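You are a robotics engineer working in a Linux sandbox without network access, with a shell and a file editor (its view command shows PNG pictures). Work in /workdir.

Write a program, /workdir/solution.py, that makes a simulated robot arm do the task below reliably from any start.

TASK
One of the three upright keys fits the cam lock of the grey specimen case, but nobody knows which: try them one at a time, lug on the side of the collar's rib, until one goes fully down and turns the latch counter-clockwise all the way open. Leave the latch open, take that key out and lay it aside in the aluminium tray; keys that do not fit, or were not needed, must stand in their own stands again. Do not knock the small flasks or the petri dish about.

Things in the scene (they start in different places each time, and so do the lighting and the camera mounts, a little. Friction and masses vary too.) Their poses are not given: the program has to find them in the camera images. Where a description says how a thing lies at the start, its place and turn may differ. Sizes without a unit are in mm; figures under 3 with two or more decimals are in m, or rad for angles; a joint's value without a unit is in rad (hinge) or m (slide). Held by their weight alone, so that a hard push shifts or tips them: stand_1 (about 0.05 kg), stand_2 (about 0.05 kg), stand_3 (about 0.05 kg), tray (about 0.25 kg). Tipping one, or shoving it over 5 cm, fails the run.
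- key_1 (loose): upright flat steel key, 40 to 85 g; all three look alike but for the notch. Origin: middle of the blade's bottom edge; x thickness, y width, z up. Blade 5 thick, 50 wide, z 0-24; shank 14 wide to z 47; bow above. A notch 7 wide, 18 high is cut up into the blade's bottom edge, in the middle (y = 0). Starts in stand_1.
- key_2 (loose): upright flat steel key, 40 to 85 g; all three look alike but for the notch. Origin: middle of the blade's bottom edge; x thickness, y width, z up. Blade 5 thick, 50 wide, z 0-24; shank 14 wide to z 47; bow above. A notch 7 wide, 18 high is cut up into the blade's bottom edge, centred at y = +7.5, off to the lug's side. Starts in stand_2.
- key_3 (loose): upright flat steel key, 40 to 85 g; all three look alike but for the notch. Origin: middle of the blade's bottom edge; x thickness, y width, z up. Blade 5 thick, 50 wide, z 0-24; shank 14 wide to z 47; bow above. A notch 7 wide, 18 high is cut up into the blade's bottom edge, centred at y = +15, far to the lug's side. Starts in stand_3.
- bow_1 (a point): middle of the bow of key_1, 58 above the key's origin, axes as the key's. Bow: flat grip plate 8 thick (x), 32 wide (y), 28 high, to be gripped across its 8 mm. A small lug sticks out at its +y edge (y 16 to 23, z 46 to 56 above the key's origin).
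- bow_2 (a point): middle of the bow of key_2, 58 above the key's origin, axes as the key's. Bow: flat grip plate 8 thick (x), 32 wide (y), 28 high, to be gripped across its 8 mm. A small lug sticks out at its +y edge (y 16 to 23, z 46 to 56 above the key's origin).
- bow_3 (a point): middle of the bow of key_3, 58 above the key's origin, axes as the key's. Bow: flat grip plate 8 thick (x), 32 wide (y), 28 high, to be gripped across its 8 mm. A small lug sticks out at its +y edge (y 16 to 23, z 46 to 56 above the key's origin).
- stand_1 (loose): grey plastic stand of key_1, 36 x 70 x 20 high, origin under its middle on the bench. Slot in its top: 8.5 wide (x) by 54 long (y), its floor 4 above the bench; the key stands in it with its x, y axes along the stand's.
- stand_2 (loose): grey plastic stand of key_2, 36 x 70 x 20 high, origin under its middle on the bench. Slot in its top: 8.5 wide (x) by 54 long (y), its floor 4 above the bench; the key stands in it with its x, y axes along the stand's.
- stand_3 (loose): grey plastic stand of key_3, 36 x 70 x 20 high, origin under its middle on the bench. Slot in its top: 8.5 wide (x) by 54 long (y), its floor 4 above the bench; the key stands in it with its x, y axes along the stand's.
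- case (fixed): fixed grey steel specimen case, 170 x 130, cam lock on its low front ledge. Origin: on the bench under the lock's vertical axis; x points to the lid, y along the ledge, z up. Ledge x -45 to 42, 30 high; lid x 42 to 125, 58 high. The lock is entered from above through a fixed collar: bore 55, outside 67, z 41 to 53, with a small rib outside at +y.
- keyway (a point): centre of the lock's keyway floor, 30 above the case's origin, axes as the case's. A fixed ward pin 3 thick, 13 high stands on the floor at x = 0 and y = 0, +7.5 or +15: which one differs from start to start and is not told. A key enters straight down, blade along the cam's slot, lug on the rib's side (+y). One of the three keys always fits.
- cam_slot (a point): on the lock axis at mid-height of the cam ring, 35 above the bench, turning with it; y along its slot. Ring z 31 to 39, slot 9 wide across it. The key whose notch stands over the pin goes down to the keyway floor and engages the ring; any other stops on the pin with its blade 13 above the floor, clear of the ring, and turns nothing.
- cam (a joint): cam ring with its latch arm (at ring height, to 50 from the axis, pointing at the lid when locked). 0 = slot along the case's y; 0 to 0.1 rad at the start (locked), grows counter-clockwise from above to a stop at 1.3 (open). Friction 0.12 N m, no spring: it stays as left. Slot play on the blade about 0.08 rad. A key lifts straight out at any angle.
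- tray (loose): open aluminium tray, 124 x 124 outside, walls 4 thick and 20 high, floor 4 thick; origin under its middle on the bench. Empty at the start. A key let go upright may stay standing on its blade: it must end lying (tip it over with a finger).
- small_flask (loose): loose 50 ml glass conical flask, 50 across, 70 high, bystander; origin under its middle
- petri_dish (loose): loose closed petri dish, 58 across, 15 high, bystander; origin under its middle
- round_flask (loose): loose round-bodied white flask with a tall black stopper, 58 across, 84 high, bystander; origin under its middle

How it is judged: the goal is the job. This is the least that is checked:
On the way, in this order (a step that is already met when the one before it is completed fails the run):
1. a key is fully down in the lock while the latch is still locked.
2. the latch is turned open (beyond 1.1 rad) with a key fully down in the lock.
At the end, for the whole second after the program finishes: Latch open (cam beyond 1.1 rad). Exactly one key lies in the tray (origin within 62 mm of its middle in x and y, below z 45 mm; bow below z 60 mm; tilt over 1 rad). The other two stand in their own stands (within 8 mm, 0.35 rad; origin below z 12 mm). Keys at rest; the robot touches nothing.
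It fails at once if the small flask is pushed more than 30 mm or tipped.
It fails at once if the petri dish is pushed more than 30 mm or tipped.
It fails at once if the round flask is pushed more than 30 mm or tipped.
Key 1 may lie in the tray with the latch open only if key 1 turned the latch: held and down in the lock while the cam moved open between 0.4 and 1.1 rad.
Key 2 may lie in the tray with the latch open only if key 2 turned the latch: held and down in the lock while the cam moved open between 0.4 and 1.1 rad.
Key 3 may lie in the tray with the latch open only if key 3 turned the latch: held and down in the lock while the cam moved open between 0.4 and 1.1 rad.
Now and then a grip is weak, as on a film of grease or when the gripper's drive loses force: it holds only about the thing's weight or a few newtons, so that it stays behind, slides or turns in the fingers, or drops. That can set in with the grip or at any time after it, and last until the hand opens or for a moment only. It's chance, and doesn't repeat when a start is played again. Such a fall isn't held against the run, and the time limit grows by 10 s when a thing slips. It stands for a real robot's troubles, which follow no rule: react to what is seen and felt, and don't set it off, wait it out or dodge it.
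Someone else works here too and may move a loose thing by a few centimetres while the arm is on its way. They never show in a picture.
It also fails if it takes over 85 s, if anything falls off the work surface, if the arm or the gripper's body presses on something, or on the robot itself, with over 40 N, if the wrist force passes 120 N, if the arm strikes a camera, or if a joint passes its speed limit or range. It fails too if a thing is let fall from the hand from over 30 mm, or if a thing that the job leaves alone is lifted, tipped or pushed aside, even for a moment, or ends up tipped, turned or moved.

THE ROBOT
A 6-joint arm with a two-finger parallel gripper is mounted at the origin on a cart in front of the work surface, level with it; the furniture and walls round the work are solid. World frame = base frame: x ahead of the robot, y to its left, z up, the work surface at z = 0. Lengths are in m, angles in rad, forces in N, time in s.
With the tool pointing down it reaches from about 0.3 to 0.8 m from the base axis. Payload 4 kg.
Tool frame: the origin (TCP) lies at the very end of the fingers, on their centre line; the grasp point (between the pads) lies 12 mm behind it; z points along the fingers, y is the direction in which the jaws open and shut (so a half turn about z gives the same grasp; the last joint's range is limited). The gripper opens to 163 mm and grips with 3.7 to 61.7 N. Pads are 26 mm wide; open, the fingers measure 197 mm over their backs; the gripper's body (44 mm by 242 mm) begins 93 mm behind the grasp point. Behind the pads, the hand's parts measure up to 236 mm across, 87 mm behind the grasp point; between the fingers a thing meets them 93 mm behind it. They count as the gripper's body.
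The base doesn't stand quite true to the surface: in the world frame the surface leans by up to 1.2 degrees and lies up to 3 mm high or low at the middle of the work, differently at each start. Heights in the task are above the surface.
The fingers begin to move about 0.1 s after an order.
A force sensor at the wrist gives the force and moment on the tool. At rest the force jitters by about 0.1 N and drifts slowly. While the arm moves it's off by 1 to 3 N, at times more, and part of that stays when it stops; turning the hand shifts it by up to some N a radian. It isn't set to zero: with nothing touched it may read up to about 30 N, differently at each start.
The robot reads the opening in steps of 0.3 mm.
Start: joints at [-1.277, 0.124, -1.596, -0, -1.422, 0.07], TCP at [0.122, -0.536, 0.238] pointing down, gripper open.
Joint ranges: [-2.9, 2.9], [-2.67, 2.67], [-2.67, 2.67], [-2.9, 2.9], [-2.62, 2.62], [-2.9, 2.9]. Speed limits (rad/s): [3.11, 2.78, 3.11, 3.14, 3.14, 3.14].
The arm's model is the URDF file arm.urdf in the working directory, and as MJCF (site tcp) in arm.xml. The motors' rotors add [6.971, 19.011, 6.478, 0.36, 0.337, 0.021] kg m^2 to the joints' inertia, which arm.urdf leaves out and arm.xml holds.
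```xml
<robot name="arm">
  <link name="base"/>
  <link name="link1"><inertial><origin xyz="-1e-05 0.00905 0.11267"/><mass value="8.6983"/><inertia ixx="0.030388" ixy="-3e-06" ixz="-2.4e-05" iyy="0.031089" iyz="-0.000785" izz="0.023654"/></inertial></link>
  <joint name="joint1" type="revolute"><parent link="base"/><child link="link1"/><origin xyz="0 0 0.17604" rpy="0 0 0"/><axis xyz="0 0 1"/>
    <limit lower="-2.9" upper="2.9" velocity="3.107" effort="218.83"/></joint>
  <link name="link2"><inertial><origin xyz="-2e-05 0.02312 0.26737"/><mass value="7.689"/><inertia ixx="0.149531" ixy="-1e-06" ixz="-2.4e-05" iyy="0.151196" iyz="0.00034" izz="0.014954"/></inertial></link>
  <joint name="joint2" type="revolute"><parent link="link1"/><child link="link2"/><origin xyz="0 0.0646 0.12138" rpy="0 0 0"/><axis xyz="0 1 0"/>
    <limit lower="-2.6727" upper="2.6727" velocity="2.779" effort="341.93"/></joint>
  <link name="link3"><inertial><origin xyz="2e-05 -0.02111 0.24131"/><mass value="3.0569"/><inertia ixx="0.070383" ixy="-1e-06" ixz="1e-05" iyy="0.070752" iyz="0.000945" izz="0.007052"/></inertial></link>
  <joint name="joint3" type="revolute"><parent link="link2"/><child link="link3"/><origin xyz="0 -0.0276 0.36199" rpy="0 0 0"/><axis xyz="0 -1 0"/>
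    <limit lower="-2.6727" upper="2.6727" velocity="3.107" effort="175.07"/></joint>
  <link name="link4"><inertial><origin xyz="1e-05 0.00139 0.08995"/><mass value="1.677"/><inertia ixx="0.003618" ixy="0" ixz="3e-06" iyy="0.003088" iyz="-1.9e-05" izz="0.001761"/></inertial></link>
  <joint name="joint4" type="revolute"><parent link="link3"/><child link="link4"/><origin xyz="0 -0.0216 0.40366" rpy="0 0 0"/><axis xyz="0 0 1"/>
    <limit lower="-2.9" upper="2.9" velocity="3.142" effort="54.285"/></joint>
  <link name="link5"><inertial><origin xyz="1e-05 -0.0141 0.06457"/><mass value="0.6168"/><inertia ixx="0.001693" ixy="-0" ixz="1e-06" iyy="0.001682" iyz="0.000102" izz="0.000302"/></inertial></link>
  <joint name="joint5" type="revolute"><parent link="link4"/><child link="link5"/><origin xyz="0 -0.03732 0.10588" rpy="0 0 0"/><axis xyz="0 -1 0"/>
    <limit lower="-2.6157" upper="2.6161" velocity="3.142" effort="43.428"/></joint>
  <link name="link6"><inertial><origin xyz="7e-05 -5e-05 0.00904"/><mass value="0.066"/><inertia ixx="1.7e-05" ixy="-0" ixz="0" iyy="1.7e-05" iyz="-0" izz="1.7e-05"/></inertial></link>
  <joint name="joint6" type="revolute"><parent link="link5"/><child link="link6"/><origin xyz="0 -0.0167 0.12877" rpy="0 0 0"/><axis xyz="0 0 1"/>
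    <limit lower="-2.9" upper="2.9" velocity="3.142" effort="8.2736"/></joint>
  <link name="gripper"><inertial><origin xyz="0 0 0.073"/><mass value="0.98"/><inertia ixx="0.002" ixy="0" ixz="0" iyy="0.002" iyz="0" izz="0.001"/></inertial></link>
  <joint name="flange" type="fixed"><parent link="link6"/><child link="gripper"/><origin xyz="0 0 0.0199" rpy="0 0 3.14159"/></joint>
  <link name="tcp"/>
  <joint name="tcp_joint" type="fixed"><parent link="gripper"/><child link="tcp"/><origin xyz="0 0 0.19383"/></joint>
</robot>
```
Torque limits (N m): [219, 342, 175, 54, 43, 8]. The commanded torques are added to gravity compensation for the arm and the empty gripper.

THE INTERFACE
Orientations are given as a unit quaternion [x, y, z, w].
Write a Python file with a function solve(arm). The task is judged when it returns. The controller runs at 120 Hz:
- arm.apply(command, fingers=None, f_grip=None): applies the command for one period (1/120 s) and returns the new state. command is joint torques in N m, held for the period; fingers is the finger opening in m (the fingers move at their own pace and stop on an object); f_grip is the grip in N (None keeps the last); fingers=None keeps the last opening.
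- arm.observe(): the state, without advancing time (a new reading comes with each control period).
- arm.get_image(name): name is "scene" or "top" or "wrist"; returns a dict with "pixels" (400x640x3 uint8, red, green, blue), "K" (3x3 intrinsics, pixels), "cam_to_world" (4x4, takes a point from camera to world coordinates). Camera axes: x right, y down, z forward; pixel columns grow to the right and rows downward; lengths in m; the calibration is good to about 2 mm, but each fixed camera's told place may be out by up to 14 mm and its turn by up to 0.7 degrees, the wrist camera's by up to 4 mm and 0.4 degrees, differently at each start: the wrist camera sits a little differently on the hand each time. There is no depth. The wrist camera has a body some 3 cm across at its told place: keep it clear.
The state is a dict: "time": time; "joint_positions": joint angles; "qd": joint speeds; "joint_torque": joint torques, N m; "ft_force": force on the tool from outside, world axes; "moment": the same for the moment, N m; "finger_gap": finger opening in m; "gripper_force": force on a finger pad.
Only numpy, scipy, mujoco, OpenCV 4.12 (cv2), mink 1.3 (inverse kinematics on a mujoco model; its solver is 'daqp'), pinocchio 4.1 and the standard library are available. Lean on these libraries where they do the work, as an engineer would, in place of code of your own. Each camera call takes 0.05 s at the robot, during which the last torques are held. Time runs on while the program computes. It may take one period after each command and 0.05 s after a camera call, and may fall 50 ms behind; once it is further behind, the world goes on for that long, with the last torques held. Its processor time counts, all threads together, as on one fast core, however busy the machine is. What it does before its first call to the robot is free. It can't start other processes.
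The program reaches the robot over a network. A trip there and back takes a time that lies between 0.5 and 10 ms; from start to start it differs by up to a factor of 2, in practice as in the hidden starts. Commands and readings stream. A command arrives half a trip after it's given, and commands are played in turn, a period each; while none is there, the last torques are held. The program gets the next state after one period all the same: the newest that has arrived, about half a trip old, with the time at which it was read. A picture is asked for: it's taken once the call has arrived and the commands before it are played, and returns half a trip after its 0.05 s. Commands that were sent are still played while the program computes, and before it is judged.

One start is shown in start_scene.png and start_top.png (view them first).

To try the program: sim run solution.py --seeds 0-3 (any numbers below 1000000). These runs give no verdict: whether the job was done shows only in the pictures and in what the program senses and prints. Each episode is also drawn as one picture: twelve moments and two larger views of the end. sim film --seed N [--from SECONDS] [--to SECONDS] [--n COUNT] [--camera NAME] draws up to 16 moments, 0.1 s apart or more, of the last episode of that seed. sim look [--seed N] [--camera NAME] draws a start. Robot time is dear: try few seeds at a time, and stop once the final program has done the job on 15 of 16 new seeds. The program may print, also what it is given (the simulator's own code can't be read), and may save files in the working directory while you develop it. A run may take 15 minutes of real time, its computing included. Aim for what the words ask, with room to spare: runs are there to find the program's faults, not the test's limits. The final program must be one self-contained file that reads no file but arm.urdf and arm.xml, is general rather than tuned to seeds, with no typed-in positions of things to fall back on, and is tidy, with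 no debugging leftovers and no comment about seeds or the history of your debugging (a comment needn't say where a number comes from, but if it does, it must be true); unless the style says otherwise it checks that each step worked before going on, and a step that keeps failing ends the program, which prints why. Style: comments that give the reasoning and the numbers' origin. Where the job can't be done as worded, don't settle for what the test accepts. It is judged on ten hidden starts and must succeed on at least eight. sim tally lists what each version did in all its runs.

```bash
cd /workdir; ls -la; cat arm.xml; sim --help; nproc
```

View /workdir/start_scene.png

View /workdir/start_top.png

```text
total 868
drwxr-xr-x  3 agent agent   4096 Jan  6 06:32 .
drwxr-xr-x 23 root  root    4096 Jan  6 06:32 ..
-rw-r--r--  1 agent agent   3061 Jan  1  1970 arm.urdf
-rw-r--r--  1 agent agent   2092 Jan  1  1970 arm.xml
drwxr-xr-x  2 agent agent   4096 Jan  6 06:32 pics
-rw-r--r--  1 agent agent 417036 Jan  1  1970 start_scene.png
-rw-r--r--  1 agent agent 447375 Jan  1  1970 start_top.png
<mujoco model="arm">
  <compiler angle="radian" eulerseq="XYZ"/>
  <worldbody>
    <body name="link1" pos="0 0 0.17604" euler="0 0 0">
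      <joint name="joint1" axis="0 0 1" range="-2.9 2.9" armature="6.97"/>
      <inertial pos="-1e-05 0.00905 0.11267" mass="8.6983" fullinertia="0.030388 0.031089 0.023654 -3e-06 -2.4e-05 -0.000785"/>
      <body name="link2" pos="0 0.0646 0.12138" euler="0 0 0">
        <joint name="joint2" axis="0 1 0" range="-2.6727 2.6727" armature="19"/>
        <inertial pos="-2e-05 0.02312 0.26737" mass="7.689" fullinertia="0.149531 0.151196 0.014954 -1e-06 -2.4e-05 0.00034"/>
        <body name="link3" pos="0 -0.0276 0.36199" euler="0 0 0">
          <joint name="joint3" axis="0 -1 0" range="-2.6727 2.6727" armature="6.48"/>
          <inertial pos="2e-05 -0.02111 0.24131" mass="3.0569" fullinertia="0.070383 0.070752 0.007052 -1e-06 1e-05 0.000945"/>
          <body name="link4" pos="0 -0.0216 0.40366" euler="0 0 0">
            <joint name="joint4" axis="0 0 1" range="-2.9 2.9" armature="0.36"/>
            <inertial pos="1e-05 0.00139 0.08995" mass="1.677" fullinertia="0.003618 0.003088 0.001761 0 3e-06 -1.9e-05"/>
            <body name="link5" pos="0 -0.03732 0.10588" euler="0 0 0">
              <joint name="joint5" axis="0 -1 0" range="-2.6157 2.6161" armature="0.337"/>
              <inertial pos="1e-05 -0.0141 0.06457" mass="0.6168" fullinertia="0.001693 0.001682 0.000302 -0 1e-06 0.000102"/>
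              <body name="link6" pos="0 -0.0167 0.12877" euler="0 0 0">
                <joint name="joint6" axis="0 0 1" range="-2.9 2.9" armature="0.021"/>
                <inertial pos="7e-05 -5e-05 0.00904" mass="0.066" fullinertia="1.7e-05 1.7e-05 1.7e-05 -0 0 -0"/>
                <body name="gripper" pos="0 0 0.0199" euler="0 0 3.14159">
                  <inertial pos="0 0 0.073" mass="0.98" diaginertia="0.002 0.002 0.001"/>
                  <site name="tcp" pos="0 0 0.19383"/>
                </body>
              </body>
            </body>
          </body>
        </body>
      </body>
    </body>
  </worldbody>
</mujoco>usage: sim [-h] {run,look,film,tally} ...

positional arguments:
  {run,look,film,tally}

options:
  -h, --help            show this help message and exit
4
```

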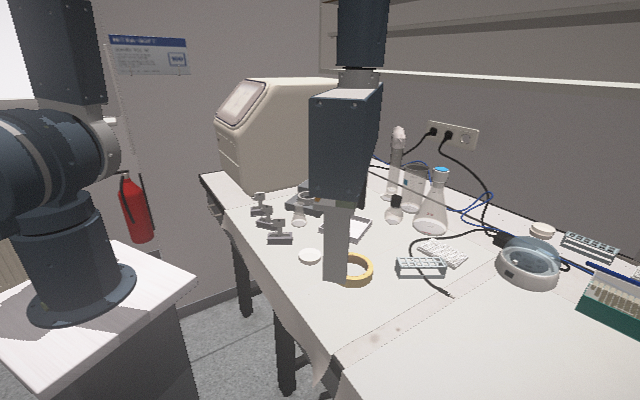

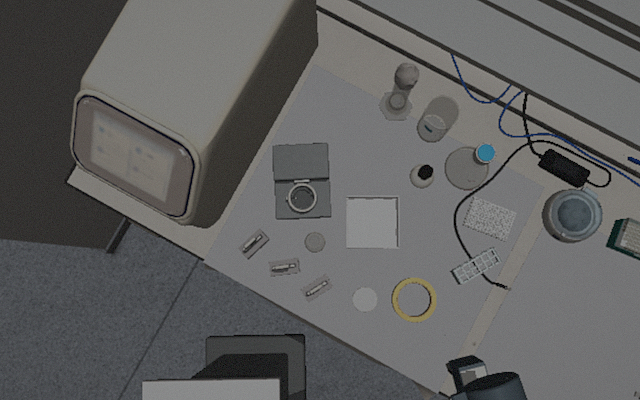

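```bash
cd /workdir; for c in run look film tally; do sim $c --help; done; ls pics; for s in 1 2 3 4 5 6; do sim look --seed $s --camera top; done; sim look --seed 1 --camera wrist; ls pics; python -c "import matplotlib; print(matplotlib.__version__)"; python --version
```

```text
usage: sim run [-h] [--seeds SEEDS] [--film] program

positional arguments:
  program

options:
  -h, --help     show this help message and exit
  --seeds SEEDS
  --film
usage: sim look [-h] [--seed SEED] [--camera CAMERA]

options:
  -h, --help       show this help message and exit
  --seed SEED
  --camera CAMERA
usage: sim film [-h] [--seed SEED] [--from START] [--to STOP] [--n N]
                [--camera CAMERA]

options:
  -h, --help       show this help message and exit
  --seed SEED
  --from START
  --to STOP
  --n N
  --camera CAMERA
usage: sim tally [-h] [program]

positional arguments:
  program

options:
  -h, --help  show this help message and exit
picture: /workdir/pics/look_1.png
picture: /workdir/pics/look_2.png
picture: /workdir/pics/look_3.png
picture: /workdir/pics/look_4.png
picture: /workdir/pics/look_5.png
picture: /workdir/pics/look_6.png
picture: /workdir/pics/look_7.png
look_1.png
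look_2.png
look_3.png
look_4.png
look_5.png
look_6.png
look_7.png
Python 3.13.15
Traceback (most recent call last):
  File "<string>", line 1, in <module>
    import matplotlib; print(matplotlib.__version__)
    ^^^^^^^^^^^^^^^^^
ModuleNotFoundError: No module named 'matplotlib'
```

```bash
cd /workdir; python -c "
import cv2,numpy as np
im=[cv2.imread(f'pics/look_{i}.png') for i in range(1,8)]
print([i.shape for i in im])
cv2.imwrite('m.png',np.vstack([np.hstack(im[i:i+2]) for i in (0,2,4)]))"
```

View /workdir/m.png

View /workdir/pics/look_7.png

```text
[(400, 640, 3), (400, 640, 3), (400, 640, 3), (400, 640, 3), (400, 640, 3), (400, 640, 3), (400, 640, 3)]
```

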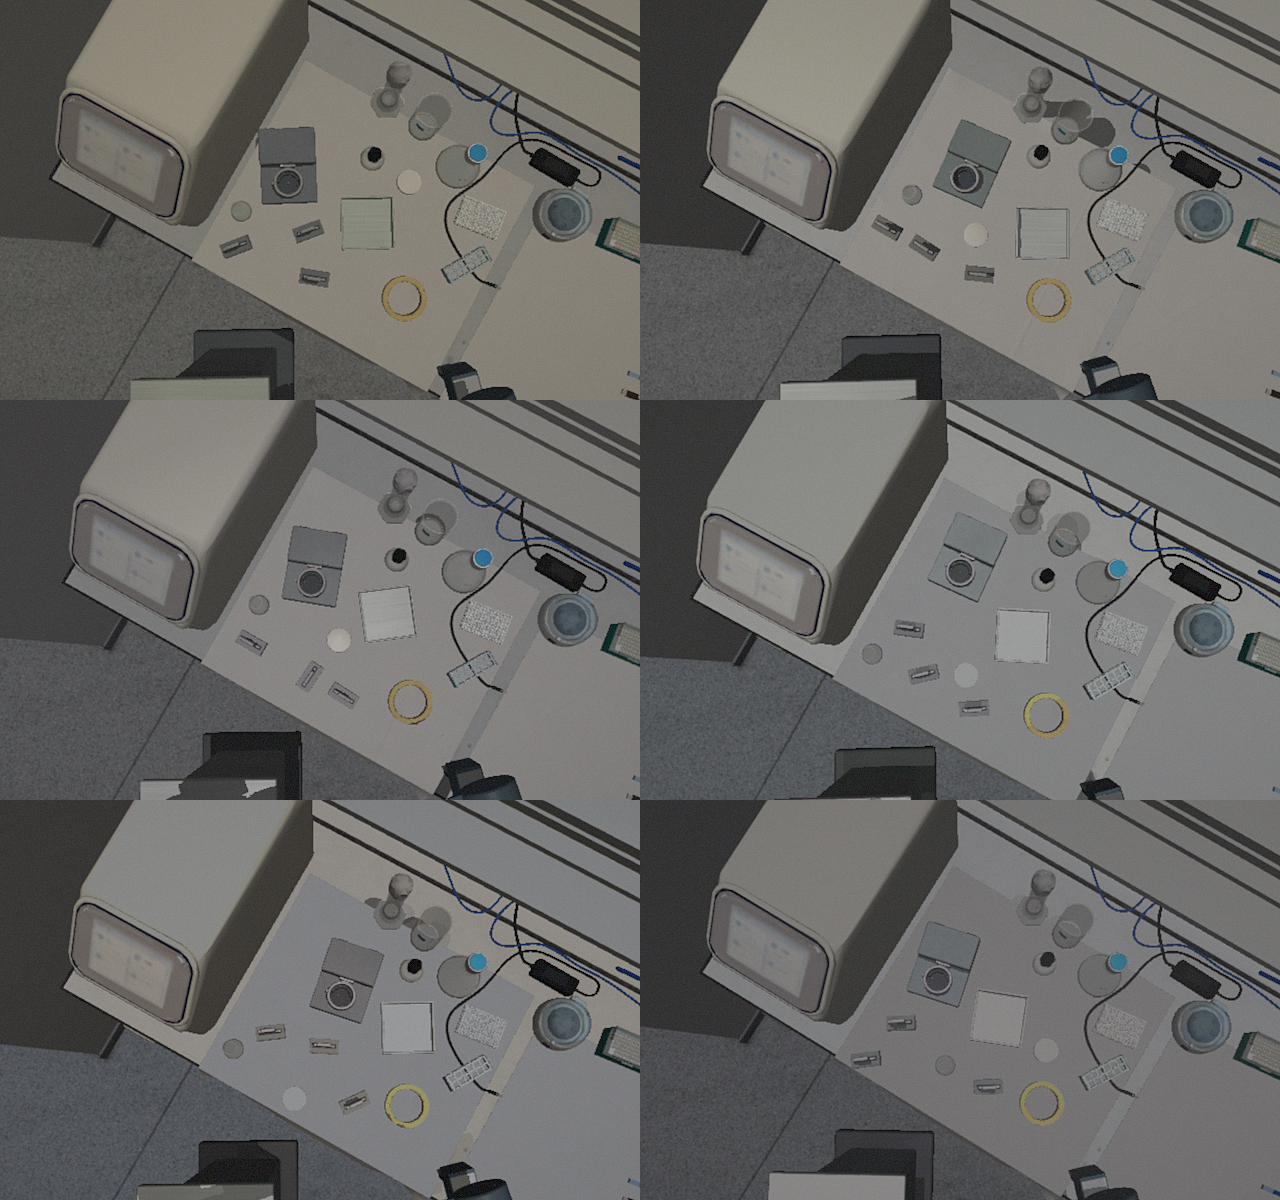

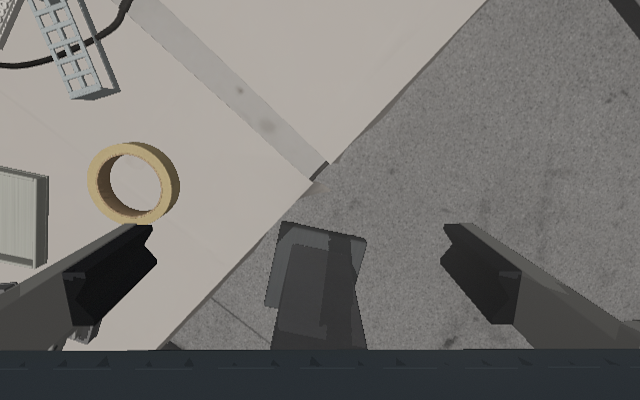

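```bash
cd /workdir; mkdir -p d; cat > probe.py <<'E'
import numpy as np, mujoco, pickle,time
np.set_printoptions(precision=4,suppress=True)
def solve(arm):
    m=mujoco.MjModel.from_xml_path('arm.xml'); d=mujoco.MjData(m)
    s=arm.observe(); print(s)
    d.qpos[:]=s['joint_positions']; mujoco.mj_forward(m,d)
    T=np.eye(4);T[:3,:3]=d.site_xmat[0].reshape(3,3);T[:3,3]=d.site_xpos[0]
    print(T)
    for n in('scene','top','wrist'):
        im=arm.get_image(n); print(n,im.keys(),np.array(im['K']),np.array(im['cam_to_world']),sep='\n')
    print(np.linalg.inv(T)@im['cam_to_world'])
    for i in range(60):
        s=arm.apply(np.zeros(6),fingers=0.03)
        if i%6==0: print(s)
E
sim run probe.py --seeds 1
```

```text
seed 1: ran (1.95 s)
  peaks (forces smoothed over 0.04 s; joint_speed as a share of its limit): {'wrist_N': 0.03, 'joint_speed': 0.0}
  printed:
    {'time': 0.0, 'joint_positions': array([-1.2767,  0.1243, -1.597 ,  0.    , -1.4218,  0.0703]), 'qd': array([-0.0001,  0.0001, -0.0005, -0.    ,  0.0007,  0.0005]), 'joint_torque': array([  0.4613, -28.6319,  23.5144,  -0.8054,   0.018 ,   0.0119]), 'ft_force': array([ 0.8666, -5.5989, -2.5301]), 'moment': array([0.028 , 0.0025, 0.0262]), 'gripper_force': 0.0, 'finger_gap': 0.163255}
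    [[ 0.2219 -0.9751 -0.0004  0.1219]
     [-0.9751 -0.2219  0.0015 -0.5358]
     [-0.0016  0.0001 -1.      0.2377]
     [ 0.      0.      0.      1.    ]]
    scene
    dict_keys(['pixels', 'K', 'cam_to_world'])
    [[289.5734   0.     321.9013]
     [  0.     289.5734 196.4288]
     [  0.       0.       1.    ]]
    [[ 0.4417 -0.3961  0.805  -0.1859]
     [-0.8971 -0.1818  0.4027 -0.6548]
     [-0.0132 -0.9    -0.4356  0.4658]
     [ 0.      0.      0.      1.    ]]
    top
    dict_keys(['pixels', 'K', 'cam_to_world'])
    [[584.5973   0.     325.9672]
     [  0.     584.5973 212.1229]
     [  0.       0.       1.    ]]
    [[-0.019  -0.9981  0.0593  0.4372]
     [-0.9998  0.0189 -0.0024 -0.2783]
     [ 0.0013 -0.0593 -0.9982  1.3694]
     [ 0.      0.      0.      1.    ]]
    wrist
    dict_keys(['pixels', 'K', 'cam_to_world'])
    [[325.7642   0.     312.6287]
     [  0.     325.7642 193.1476]
     [  0.       0.       1.    ]]
    [[-0.9751 -0.215  -0.0543  0.1335]
     [-0.2218  0.9446  0.2421 -0.607 ]
     [-0.0008  0.2481 -0.9687  0.4105]
     [ 0.      0.      0.      1.    ]]
    [[-0.0002 -0.9691 -0.2466  0.0718]
     [ 1.      0.0001 -0.0009  0.0046]
     [ 0.0008 -0.2466  0.9691 -0.173 ]
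     [ 0.      0.      0.      1.    ]]
    {'time': 0.1583, 'joint_positions': array([-1.2767,  0.1243, -1.597 ,  0.    , -1.4218,  0.0703]), 'qd': array([ 0.0006, -0.0003, -0.0001, -0.0003,  0.    ,  0.    ]), 'joint_torque': array([  0.4466, -28.5973,  23.4426,  -0.7854,   0.0017,  -0.0073]), 'ft_force': array([ 0.8908, -5.4514, -2.5985]), 'moment': array([0.0101, 0.0052, 0.0217]), 'gripper_force': 0.0, 'finger_gap': 0.163255}
    {'time': 0.2083, 'joint_positions': array([-1.2767,  0.1243, -1.597 ,  0.    , -1.4218,  0.0703]), 'qd': array([ 0.0002, -0.0003,  0.0004,  0.0005,  0.0001, -0.0002]), 'joint_torque': array([  0.4689, -28.5863,  23.4496,  -0.7784,   0.0101,  -0.007 ]), 'ft_force': array([ 0.7591, -5.5848, -2.5571]), 'moment': array([ 0.0307, -0.0267,  0.015 ]), 'gripper_force': 0.0, 'finger_gap': 0.163255}
    {'time': 0.2583, 'joint_positions': array([-1.2767,  0.1243, -1.597 ,  0.0001, -1.4218,  0.0703]), 'qd': array([ 0.    ,  0.0002, -0.0003,  0.0002,  0.0004, -0.    ]), 'joint_torque': array([  0.4369, -28.6121,  23.444 ,  -0.7944,   0.007 ,   0.0067]), 'ft_force': array([ 0.7352, -5.4984, -2.5748]), 'moment': array([ 0.0141, -0.0072,  0.0282]), 'gripper_force': 0.0, 'finger_gap': 0.162938}
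    {'time': 0.3083, 'joint_positions': array([-1.2767,  0.1244, -1.597 ,  0.    , -1.4218,  0.0703]), 'qd': array([-0.0005,  0.0004,  0.0003, -0.0001, -0.0006, -0.0001]), 'joint_torque': array([  0.4458, -28.5917,  23.4488,  -0.8071,   0.011 ,   0.0014]), 'ft_force': array([ 0.8911, -5.452 , -2.6042]), 'moment': array([ 0.0137, -0.0174,  0.0161]), 'gripper_force': 0.0, 'finger_gap': 0.157866}
    {'time': 0.3583, 'joint_positions': array([-1.2767,  0.1243, -1.597 ,  0.0001, -1.4218,  0.0703]), 'qd': array([ 0.0003, -0.0001, -0.0004, -0.0004, -0.0002, -0.    ]), 'joint_torque': array([  0.4613, -28.5767,  23.4285,  -0.8039,   0.0259,   0.0057]), 'ft_force': array([ 1.1091, -5.5829, -2.4544]), 'moment': array([ 0.0217, -0.0144, -0.0001]), 'gripper_force': 0.0, 'finger_gap': 0.149624}
    {'time': 0.4083, 'joint_positions': array([-1.2767,  0.1243, -1.597 ,  0.    , -1.4218,  0.0703]), 'qd': array([ 0.0003, -0.0001, -0.    , -0.0004, -0.0003,  0.0002]), 'joint_torque': array([  0.4468, -28.6037,  23.4368,  -0.7864,  -0.0014,  -0.016 ]), 'ft_force': array([ 0.8592, -5.6104, -2.4611]), 'moment': array([ 0.0289, -0.019 ,  0.0365]), 'gripper_force': 0.0, 'finger_gap': 0.140431}
    {'time': 0.4583, 'joint_positions': array([-1.2767,  0.1243, -1.597 ,  0.    , -1.4218,  0.0703]), 'qd': array([ 0.0002, -0.0002, -0.0002,  0.0004,  0.0004,  0.0004]), 'joint_torque': array([  0.4332, -28.5965,  23.4377,  -0.8021,   0.0085,  -0.0073]), 'ft_force': array([ 0.6389, -5.824 , -2.6984]), 'moment': array([ 0.0237, -0.0128,  0.0353]), 'gripper_force': 0.0, 'finger_gap': 0.130604}
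    {'time': 0.5083, 'joint_positions': array([-1.2767,  0.1243, -1.597 ,  0.0001, -1.4218,  0.0703]), 'qd': array([-0.0003,  0.0004, -0.0004,  0.0002,  0.0003, -0.0001]), 'joint_torque': array([  0.4352, -28.5877,  23.4486,  -0.7964,   0.0075,  -0.0099]), 'ft_force': array([ 0.9573, -5.3919, -2.3565]), 'moment': array([ 0.0068, -0.0206, -0.0004]), 'gripper_force': 0.0, 'finger_gap': 0.12109400000000001}
    {'time': 0.5583, 'joint_positions': array([-1.2767,  0.1243, -1.597 ,  0.    , -1.4218,  0.0703]), 'qd': array([-0.0004,  0.0005, -0.0003, -0.0005,  0.    , -0.0004]), 'joint_torque': array([  0.4489, -28.5774,  23.4416,  -0.7988,  -0.0065,  -0.0067]), 'ft_force': array([ 0.8234, -5.4454, -2.2998]), 'moment': array([ 0.0077, -0.0145,  0.0171]), 'gripper_force': 0.0, 'finger_gap': 0.111267}
    {'time': 0.6083, 'joint_positions': array([-1.2767,  0.1244, -1.597 ,  0.    , -1.4218,  0.0703]), 'qd': array([-0.0001,  0.0001, -0.0001,  0.0001,  0.0006,  0.0005]), 'joint_torque': array([  0.48  , -28.5786,  23.4183,  -0.7915,  -0.0047,  -0.0048]), 'ft_force': array([ 0.85  , -5.5553, -2.8043]), 'moment': array([0.0105, 0.0032, 0.0193]), 'gripper_force': 0.0, 'finger_gap': 0.10144}
seed 1 drawn, picture: /workdir/pics/film_1_1.png
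1 run
```

```bash
cd /workdir; cat > probe.py <<'E'
import numpy as np, mujoco, pickle,time,os,glob
from scipy.spatial.transform import Rotation as Rot
np.set_printoptions(precision=4,suppress=True)
DT=1/120
def down(y): return Rot.from_euler('z',y).as_matrix()@np.diag([1.,-1,-1])
class R:
    def __init__(s,arm):
        s.arm=arm; s.m=mujoco.MjModel.from_xml_path('arm.xml'); s.d=mujoco.MjData(s.m)
        s.st=arm.observe(); s.kin(); s.x=np.r_[s.p,np.arctan2(s.R[1,0],s.R[0,0])]; s.I=np.zeros(6); s.log=[]; s.f=None
    def kin(s):
        d=s.d; d.qpos[:]=s.st['joint_positions']; d.qvel[:]=s.st['qd']; s.m.opt.gravity[:]=0; mujoco.mj_forward(s.m,d)
        s.p=d.site_xpos[0].copy(); s.R=d.site_xmat[0].reshape(3,3).copy()
        s.J=np.zeros((6,6)); mujoco.mj_jacSite(s.m,d,s.J[:3],s.J[3:],0)
        s.M=np.zeros((6,6))
        for i in range(6): mujoco.mj_mulM(s.m,d,s.M[i],np.eye(6)[i])
    def step(s,v=np.zeros(4),a=np.zeros(4)):
        e=np.r_[s.x[:3]-s.p,Rot.from_matrix(down(s.x[3])@s.R.T).as_rotvec()]
        V=np.r_[v[:3],0,0,v[3]];A=np.r_[a[:3],0,0,a[3]]
        Ji=np.linalg.inv(s.J); eq=Ji@e; qd=Ji@V
        w=22
        s.I+=s.M@eq*w*w*5*DT
        tau=s.M@(Ji@A+w*w*eq+1.6*w*(qd-s.d.qvel))+s.d.qfrc_bias+s.I
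        s.st=s.arm.apply(tau,fingers=s.f); 
        s.log.append(np.r_[s.st['time'],e,tau,s.st['joint_positions'],s.st['qd'],s.st['ft_force'],s.st['moment'],s.st['joint_torque'],qd]); s.kin()
    def move(s,x,T):
        x0=s.x.copy();dx=np.array(x)-x0;n=int(T/DT);T=n*DT
        for i in range(1,n+1):
            u=i/n; s.x=x0+dx*(10*u**3-15*u**4+6*u**5)
            s.step(dx*30*u*u*(1-u)**2/T,dx*60*u*(1-u)*(1-2*u)/T/T)
    def hold(s,T):
        for i in range(int(T/DT)): s.step()
    def pic(s,n='wrist'):
        im=s.arm.get_image(n); T=np.eye(4);T[:3,:3]=s.R;T[:3,3]=s.p; im['T']=T; im['gap']=s.st['finger_gap']; s.st=s.arm.observe(); s.kin(); return im
def solve(arm):
    r=R(arm); ims=[r.pic('top'),r.pic('scene')]
    r.f=0.163
    for x,T in [((.36,-.26,.22,-.6),1.6),((.40,-.22,.16,-1.2),1),((.50,-.24,.16,-1.8),1),((.50,-.24,.13,-.4),1.2),((.38,-.2,.12,-.4),1),((.38,-.2,.12,-1.9),1.2),((.46,-.36,.14,-.6),1.2)]:
        r.move(x,T); r.hold(.3); ims.append(r.pic())
    for g in (.06,.03,0.):
        r.f=g; r.hold(.8); ims.append(r.pic())
    ims.append(r.pic('scene'));ims.append(r.pic('top'))
    n=len(glob.glob('d/p*.pkl')); pickle.dump((ims,np.array(r.log)),open(f'd/p{n}.pkl','wb'))
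E
sim run probe.py --seeds 3; ls d; python -c "
import pickle,cv2,numpy as np
ims,L=pickle.load(open('d/p0.pkl','rb'))
im=[i['pixels'][...,::-1] for i in ims[2:]]
cv2.imwrite('m.png',np.vstack([np.hstack(im[i:i+3]) for i in (0,3,6,9)]))
np.set_printoptions(precision=2,suppress=True,linewidth=200)
for l in L[::15]: print(np.r_[l[0],l[1:7]*1e3],l[7:13],l[25:28])
"
```

View /workdir/m.png

```text
seed 3: ran (14.71 s)
  peaks (forces smoothed over 0.04 s; joint_speed as a share of its limit): {'wrist_N': 0.88, 'joint_speed': 0.76}; upsets: ['tray was moved 25 mm at 2.6 s']
seed 3 drawn, picture: /workdir/pics/film_2_3.png
1 run
p0.pkl
[ 0.11 -0.   -0.    0.   -1.55 -0.42 -0.01] [  0.95 -17.39  -6.08   0.01   0.26  -0.  ] [ 2.89 -0.03  0.18]
[ 0.23  0.81  0.04 -0.36 -1.34 -0.37  2.38] [ 17.78 -27.93 -14.38   0.31   0.65  -0.04] [ 2.42 -0.4  -0.36]
[ 0.36  1.09 -0.9  -0.27 -3.46 -1.09  7.22] [ 20.77 -35.36 -16.62   0.35   1.41  -0.14] [ 1.52 -0.34 -1.  ]
[ 0.48  0.78 -0.77 -0.1  -2.6  -0.92 16.03] [ 23.13 -33.88 -15.64   0.36   1.23  -0.31] [ 2.45 -3.07  0.63]
[ 0.61  0.61 -0.26 -0.01 -0.91 -0.35 14.04] [ 24.59 -24.6  -12.21   0.36   1.18  -0.3 ] [1.17 1.17 2.63]
[ 0.73  0.6  -0.04  0.01 -0.17 -0.04  5.93] [ 24.18 -10.64  -7.47   0.32   1.2   -0.27] [1.47 1.22 0.35]
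[ 0.86  0.53 -0.02 -0.   -0.    0.06  0.72] [20.32  3.31 -3.05  0.26  1.25 -0.24] [ 3.51  3.64 -0.12]
[ 0.98  0.31 -0.11 -0.03 -0.02  0.04 -3.86] [13.6  11.36 -0.73  0.16  1.31 -0.17] [ 3.41  1.13 -0.72]
[  1.11  -0.01  -0.17  -0.05  -0.06   0.02 -12.75] [ 6.11 10.82 -1.03  0.06  1.32 -0.01] [ 4.45  0.29 -1.26]
[  1.23  -0.29  -0.18  -0.02  -0.09  -0.01 -21.88] [-0.07  2.06 -3.25 -0.02  1.28  0.19] [1.89 1.61 1.01]
[  1.36  -0.48  -0.12  -0.41   0.52   0.84 -25.58] [-3.06 16.42 -5.64 -0.03  1.24  0.31] [ 2.58 -0.96  2.09]
[  1.48  -0.2   -0.29  -0.04   0.23   0.47 -14.08] [-3.08  8.1  -0.2  -0.1   1.22  0.28] [ 3.54  0.39 -0.66]
[ 1.61  0.15 -0.45  0.61 -0.43 -0.61 -4.21] [ 1.54  7.24  3.5  -0.06  1.25  0.26] [ 2.26 -0.05  0.97]
[ 1.73  0.23 -0.43  0.69 -0.52 -0.78 -0.16] [7.53 9.51 6.26 0.02 1.25 0.25] [ 2.35 -0.1   0.25]
[ 1.86  0.16 -0.38  0.59 -0.43 -0.62  0.43] [ 6.33  9.06  7.18 -0.02  1.22  0.25] [ 2.08 -0.31  0.15]
[ 1.98 -0.1  -0.23  0.25 -0.08 -0.03  0.41] [ 5.09  8.72  6.63 -0.04  1.15  0.25] [ 2.24 -0.12  0.01]
[ 2.16 -0.05  0.1  -0.28  0.06  0.18 -1.04] [13.52 16.26 -3.36  0.15  1.56  0.37] [ 1.51 -0.27  0.14]
[ 2.28 -0.66  0.61 -1.43  0.9   1.61 -5.99] [ 14.66  18.69 -12.21   0.2    1.62   0.5 ] [3.44 0.03 0.81]
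[  2.41  -0.32   0.31  -0.83   0.42   0.83 -10.64] [12.96 18.99 -8.39  0.14  1.57  0.57] [ 1.69 -1.19  3.19]
[  2.53   0.     0.09  -0.29   0.03   0.15 -10.41] [10.23 15.09 -6.27  0.11  1.45  0.56] [ 1.91 -0.79  1.67]
[ 2.66  0.05  0.01 -0.07 -0.07 -0.03 -5.18] [ 6.71  7.61 -5.19  0.03  1.26  0.47] [ 4.5   0.51 -2.35]
[ 2.78 -0.05 -0.    0.   -0.03  0.08  2.56] [ 4.13  0.76 -4.95 -0.03  1.09  0.34] [ 2.87 -1.03 -0.24]
[ 2.91 -0.15 -0.02  0.03  0.03  0.2   9.3 ] [ 3.82 -0.4  -5.48 -0.04  1.05  0.23] [ 2.22  0.22 -1.37]
[ 3.03 -0.17 -0.02  0.02  0.07  0.28 11.55] [ 7.54  7.82 -6.71  0.03  1.24  0.23] [ 2.67 -0.12  0.06]
[ 3.16 -0.13 -0.04  0.06  0.03  0.2  11.53] [ 7.91  9.27 -6.97  0.03  1.24  0.16] [ 2.73 -0.1  -0.15]
[ 3.28 -0.12 -0.05  0.07  0.02  0.17 11.53] [ 7.43  8.17 -6.82  0.01  1.21  0.08] [ 2.64 -0.19  0.08]
[ 3.46  0.09 -0.09  0.2  -0.08 -0.1  10.43] [ 9.23 27.47  6.3  -0.01  1.39  0.1 ] [ 2.33 -0.17  0.35]
[  3.58   1.26  -0.51   1.4   -1.    -2.12 -10.22] [10.31 43.03 20.4  -0.04  1.46  0.45] [0.83 0.39 0.23]
[  3.71   0.72  -0.26   0.84  -0.54  -1.11 -19.06] [ 9.96 39.12 17.3  -0.03  1.37  0.54] [2.88 0.68 0.39]
[  3.83   0.24  -0.1    0.4   -0.15  -0.22 -15.42] [ 9.01 22.96 13.17 -0.06  1.12  0.54] [3.44 1.34 0.01]
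[ 3.96 -0.71  0.24  0.21  0.91  2.3  -8.26] [ 7.99  3.18  6.54 -0.11  0.1   0.48] [ 2.94 -1.31  1.07]
[ 4.08 -2.27  0.81  0.06  2.65  6.67 -0.29] [  7.04 -13.09  -0.14  -0.17  -1.5    0.37] [3.26 0.   0.34]
[ 4.21 -2.38  0.89 -0.09  2.66  6.87  6.68] [  6.98 -18.38  -3.57  -0.11  -1.49   0.26] [ 5.24 -0.03 -0.01]
[ 4.33 -1.04  0.47 -0.16  1.09  2.91 10.35] [ 7.63 -5.62  0.69 -0.07 -1.27  0.21] [ 2.61 -0.7  -0.33]
[ 4.46 -0.32  0.18 -0.12  0.27  0.8  10.32] [ 8.59  9.46  6.65 -0.07 -1.23  0.2 ] [ 2.24 -0.25  0.2 ]
[ 4.58 -0.14  0.12 -0.11  0.05  0.25 10.33] [ 8.92  9.41  5.46 -0.05 -1.28  0.13] [ 2.5  -0.34  0.3 ]
[ 4.76 -0.15 -0.   -0.11  0.    0.13 10.13] [ 7.3   8.75  4.48 -0.09 -1.27  0.05] [ 2.57  0.04 -0.02]
[ 4.88 -0.14 -0.05 -0.37 -0.06 -0.01 24.22] [ 7.58 12.23 -0.84 -0.07 -0.91 -0.45] [2.56 0.19 0.12]
[ 5.01  0.21 -0.19 -1.13 -0.71 -1.75 33.53] [  7.67  12.76 -10.19  -0.08   0.3   -0.63] [ 3.51 -0.33  0.35]
[ 5.13  2.2  -1.01 -0.82 -2.84 -7.3  27.11] [ 8.46 12.52 -8.02 -0.3   1.72 -0.73] [ 4.13 -0.25  0.09]
[ 5.26  1.55 -0.92 -0.3  -2.   -5.08 19.25] [ 6.91 11.9  -7.02 -0.3   1.36 -0.76] [ 4.68 -1.97  0.65]
[ 5.38  0.48 -0.49 -0.09 -0.75 -1.82 10.62] [ 4.53  9.44 -6.75 -0.23  1.27 -0.7 ] [4.48 0.32 1.15]
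[ 5.51  0.01 -0.31 -0.04 -0.22 -0.44  1.13] [ 2.54  9.18 -6.24 -0.22  1.26 -0.57] [ 2.12 -0.32 -1.34]
[ 5.63 -0.13 -0.26 -0.   -0.06 -0.03 -8.06] [ 1.1   7.82 -6.13 -0.23  1.23 -0.4 ] [2.55 0.13 0.67]
[  5.76  -0.14  -0.25   0.01  -0.03   0.06 -15.04] [-0.22  7.79 -6.04 -0.26  1.22 -0.25] [2.49 0.21 0.92]
[  5.88  -0.15  -0.24   0.01  -0.01   0.1  -17.49] [-1.32  9.3  -6.42 -0.27  1.25 -0.2 ] [1.92 0.71 0.06]
[  6.01  -0.15  -0.25   0.02  -0.02   0.09 -16.73] [-2.5  10.58 -6.95 -0.29  1.26 -0.15] [ 2.17  0.14 -0.02]
[  6.13  -0.15  -0.24   0.02  -0.01   0.09 -16.75] [-3.9  10.24 -7.09 -0.32  1.25 -0.04] [2.27 0.15 0.17]
[  6.32  -0.15  -0.25   0.02  -0.02   0.08 -16.74] [-5.05  6.34 -8.3  -0.34  1.24  0.07] [2.21 0.11 0.09]
[  6.44   0.01  -0.45   0.76  -0.65  -1.48 -16.72] [ -9.18 -49.48 -21.19  -0.43   1.26   0.17] [ 3.13 -0.31 -0.46]
[  6.57  -0.07  -0.4    0.53  -0.46  -1.02 -15.5 ] [ -8.62 -48.55 -22.85  -0.41   1.24   0.25] [3.02 0.43 0.53]
[  6.69  -0.08  -0.17   0.22  -0.2   -0.37 -11.69] [ -8.53 -36.28 -17.22  -0.42   1.21   0.27] [ 3.    1.96 -0.65]
[ 6.82 -0.1  -0.05  0.13 -0.06 -0.04 -4.02] [ -8.38 -14.93  -8.04  -0.44   1.23   0.25] [ 2.34 -0.43 -0.11]
[ 6.94 -0.09 -0.    0.07 -0.    0.1   0.31] [-8.16  8.68  0.45 -0.46  1.31  0.23] [ 2.13  0.91 -0.21]
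[ 7.07 -0.06  0.02 -0.03  0.04  0.2   3.6 ] [-7.82 26.15  5.25 -0.47  1.37  0.19] [ 2.21 -0.29  0.68]
[ 7.19 -0.17  0.09 -0.07  0.26  0.73  5.37] [-7.54 22.31  3.9  -0.47  1.2   0.15] [ 1.7  -0.05 -0.14]
[ 7.32 -0.18  0.09 -0.02  0.28  0.78  5.65] [ -8.   -10.36  -7.36  -0.47   0.96   0.11] [ 2.36  0.05 -0.04]
[ 7.44 -0.19  0.1  -0.03  0.29  0.8   5.65] [-7.87 -8.71 -6.96 -0.47  0.89  0.08] [2.43 0.07 0.04]
[ 7.57 -0.19  0.1  -0.03  0.29  0.81  5.64] [-7.85 -7.06 -6.84 -0.48  0.79  0.04] [ 2.44 -0.   -0.2 ]
[ 7.74 -0.19  0.1  -0.03  0.29  0.81  1.13] [-7.6  -5.27 -6.48 -0.47  0.7   0.25] [ 2.52 -0.13 -0.03]
[  7.87  -0.19   0.1   -0.03   0.3    0.81 -20.11] [-7.16 -3.99 -6.28 -0.47  0.62  0.58] [ 1.96 -1.12  0.84]
[  7.99  -0.18   0.1   -0.02   0.3    0.79 -24.32] [-6.92 -2.31 -5.84 -0.5   0.53  0.72] [ 1.34 -0.22  0.57]
[  8.12  -0.19   0.1   -0.03   0.29   0.8  -21.34] [-6.54 -0.75 -5.42 -0.49  0.45  0.79] [ 3.29 -1.09  1.25]
[  8.24  -0.19   0.1   -0.03   0.29   0.8  -15.14] [-6.54  1.25 -5.15 -0.5   0.36  0.77] [2.06 0.21 0.14]
[ 8.37 -0.19  0.1  -0.03  0.29  0.81 -6.35] [-6.35  3.02 -4.93 -0.5   0.28  0.66] [ 2.48 -1.07  1.52]
[ 8.49 -0.19  0.1  -0.03  0.29  0.81  3.73] [-6.31  4.42 -4.58 -0.5   0.19  0.49] [ 3.53 -0.95  0.03]
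[ 8.62 -0.19  0.09 -0.03  0.28  0.81 12.73] [-6.26  6.02 -4.21 -0.5   0.11  0.31] [ 2.79 -0.34  0.23]
[ 8.74 -0.19  0.1  -0.03  0.28  0.82 17.88] [-6.31  7.54 -3.86 -0.49  0.02  0.2 ] [ 2.97 -0.03 -0.18]
[ 8.87 -0.19  0.1  -0.03  0.29  0.82 17.43] [-6.12  8.84 -3.44 -0.49 -0.07  0.19] [ 2.92 -0.35 -0.15]
[ 8.99 -0.19  0.09 -0.03  0.28  0.81 17.41] [-6.05 10.83 -3.11 -0.49 -0.16  0.07] [ 2.98 -0.13  0.03]
[ 9.12 -0.16  0.09  0.04  0.23  0.65 17.42] [-5.81  9.18 -2.67 -0.5  -0.24 -0.04] [ 3.11 -0.41 -0.15]
[ 9.29  0.27 -0.27  0.52 -0.16 -0.27 21.34] [-13.99  30.36  15.12  -0.7   -0.11  -0.38] [ 2.29 -0.04  0.2 ]
[ 9.42  0.6  -0.54  0.97 -0.42 -0.89 26.65] [-17.6   42.52  20.11  -0.8   -0.28  -0.59] [0.52 1.36 0.37]
[ 9.54 -0.27 -0.01  0.54  0.56  1.36 23.73] [-16.68  42.97  20.13  -0.73  -1.03  -0.73] [ 2.92 -0.31  1.09]
[ 9.67 -0.89  0.57  0.32  1.54  3.26 19.85] [-12.7   31.79  17.91  -0.6   -1.43  -0.79] [ 2.86 -0.91  1.4 ]
[ 9.79 -0.37  0.35  0.23  0.87  1.68 14.01] [-9.01 16.77 12.85 -0.6  -1.4  -0.76] [0.9  1.83 0.49]
[ 9.92 -0.11  0.03  0.13  0.3   0.58  5.63] [-5.88  0.7   5.76 -0.6  -1.44 -0.65] [3.64 0.13 1.11]
[10.04 -0.12 -0.07 -0.02  0.09  0.21 -4.07] [ -3.78 -13.06  -1.32  -0.56  -1.41  -0.48] [ 2.63  1.66 -1.01]
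[ 10.17  -0.15  -0.03  -0.17   0.01   0.07 -12.62] [ -3.15 -19.69  -5.46  -0.53  -1.34  -0.31] [ 2.21  0.33 -0.47]
[ 10.29  -0.13   0.03  -0.21  -0.05  -0.01 -17.39] [ -4.61 -12.83  -3.18  -0.55  -1.29  -0.2 ] [ 2.52 -1.43  0.87]
[ 10.42  -0.06   0.05  -0.16  -0.09  -0.06 -16.83] [-8.25 10.51  6.77 -0.64 -1.26 -0.19] [ 2.01 -0.02  0.05]
[ 10.54  -0.05   0.08  -0.16  -0.09  -0.05 -16.78] [-8.   10.37  5.37 -0.63 -1.21 -0.08] [2.22 0.27 0.28]
[ 10.67  -0.05   0.08  -0.17  -0.09  -0.04 -16.77] [-7.71  8.98  4.22 -0.63 -1.18  0.03] [ 2.26 -0.05  0.01]
[ 10.84  -0.04   0.08  -0.16  -0.09  -0.06 -16.78] [-7.52  8.24  3.18 -0.61 -1.13  0.15] [ 2.31  0.2  -0.24]
[ 10.97  -0.05   0.08  -0.16  -0.09  -0.05 -16.77] [-7.15  6.97  1.9  -0.62 -1.09  0.26] [ 2.2  0.2 -0. ]
[ 11.09  -0.04   0.08  -0.16  -0.1   -0.05 -12.95] [-6.97  6.41  0.71 -0.61 -1.04  0.27] [ 2.1   0.18 -0.3 ]
[11.22 -0.05  0.07 -0.17 -0.09 -0.04 -5.03] [-6.77  5.69 -0.49 -0.61 -1.01  0.26] [2.17 0.19 0.06]
[11.34 -0.04  0.07 -0.16 -0.09 -0.06 -0.84] [-6.46  4.74 -1.8  -0.61 -0.97  0.25] [ 2.23  0.06 -0.05]
[11.47 -0.05  0.08 -0.16 -0.09 -0.06  0.37] [-6.19  3.57 -2.73 -0.61 -0.92  0.25] [ 2.11  0.32 -0.08]
[11.64 -0.05  0.08 -0.16 -0.09 -0.05  0.46] [-5.94  2.75 -3.8  -0.6  -0.88  0.25] [ 2.15  0.25 -0.17]
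[11.77 -0.05  0.08 -0.16 -0.09 -0.05  0.47] [-5.82  2.15 -5.13 -0.6  -0.85  0.25] [ 2.23 -0.01 -0.09]
[11.89 -0.04  0.08 -0.16 -0.09 -0.06  0.46] [-5.37  1.1  -6.4  -0.6  -0.81  0.25] [ 2.23  0.26 -0.2 ]
[12.02 -0.05  0.08 -0.16 -0.09 -0.05  0.46] [-4.99  0.56 -7.73 -0.59 -0.77  0.25] [ 2.13  0.16 -0.04]
[12.14  0.07 -0.   -0.03 -0.25 -0.27  0.47] [-4.88 -0.61 -6.67 -0.6  -0.7   0.24] [2.36 0.16 0.02]
[12.27  0.14 -0.06  0.06 -0.36 -0.42  0.46] [-4.76 -2.41 -6.77 -0.6  -0.65  0.24] [1.98 0.17 0.05]
[12.39  0.15 -0.06  0.07 -0.36 -0.45  0.45] [-4.51 -2.54 -6.94 -0.61 -0.59  0.24] [ 2.34  0.24 -0.08]
[12.57  0.16 -0.06  0.08 -0.37 -0.46  0.46] [-4.34 -4.31 -6.94 -0.61 -0.55  0.24] [2.26 0.1  0.07]
[12.69  0.17 -0.06  0.08 -0.37 -0.47  0.47] [-3.84 -4.83 -7.03 -0.62 -0.48  0.23] [ 2.26  0.28 -0.04]
[12.82  0.16 -0.07  0.08 -0.37 -0.46  0.45] [-3.87 -5.88 -6.88 -0.63 -0.42  0.23] [ 2.48  0.23 -0.27]
[12.94  0.16 -0.06  0.08 -0.37 -0.46  0.47] [-3.61 -6.55 -7.02 -0.63 -0.37  0.23] [ 2.5   0.21 -0.06]
[13.07  0.16 -0.07  0.08 -0.37 -0.46  0.45] [-3.2  -8.18 -7.1  -0.63 -0.32  0.23] [ 2.19  0.43 -0.28]
[13.19  0.16 -0.07  0.08 -0.37 -0.46  0.46] [-2.84 -8.93 -7.05 -0.64 -0.26  0.22] [ 2.23  0.02 -0.12]
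```

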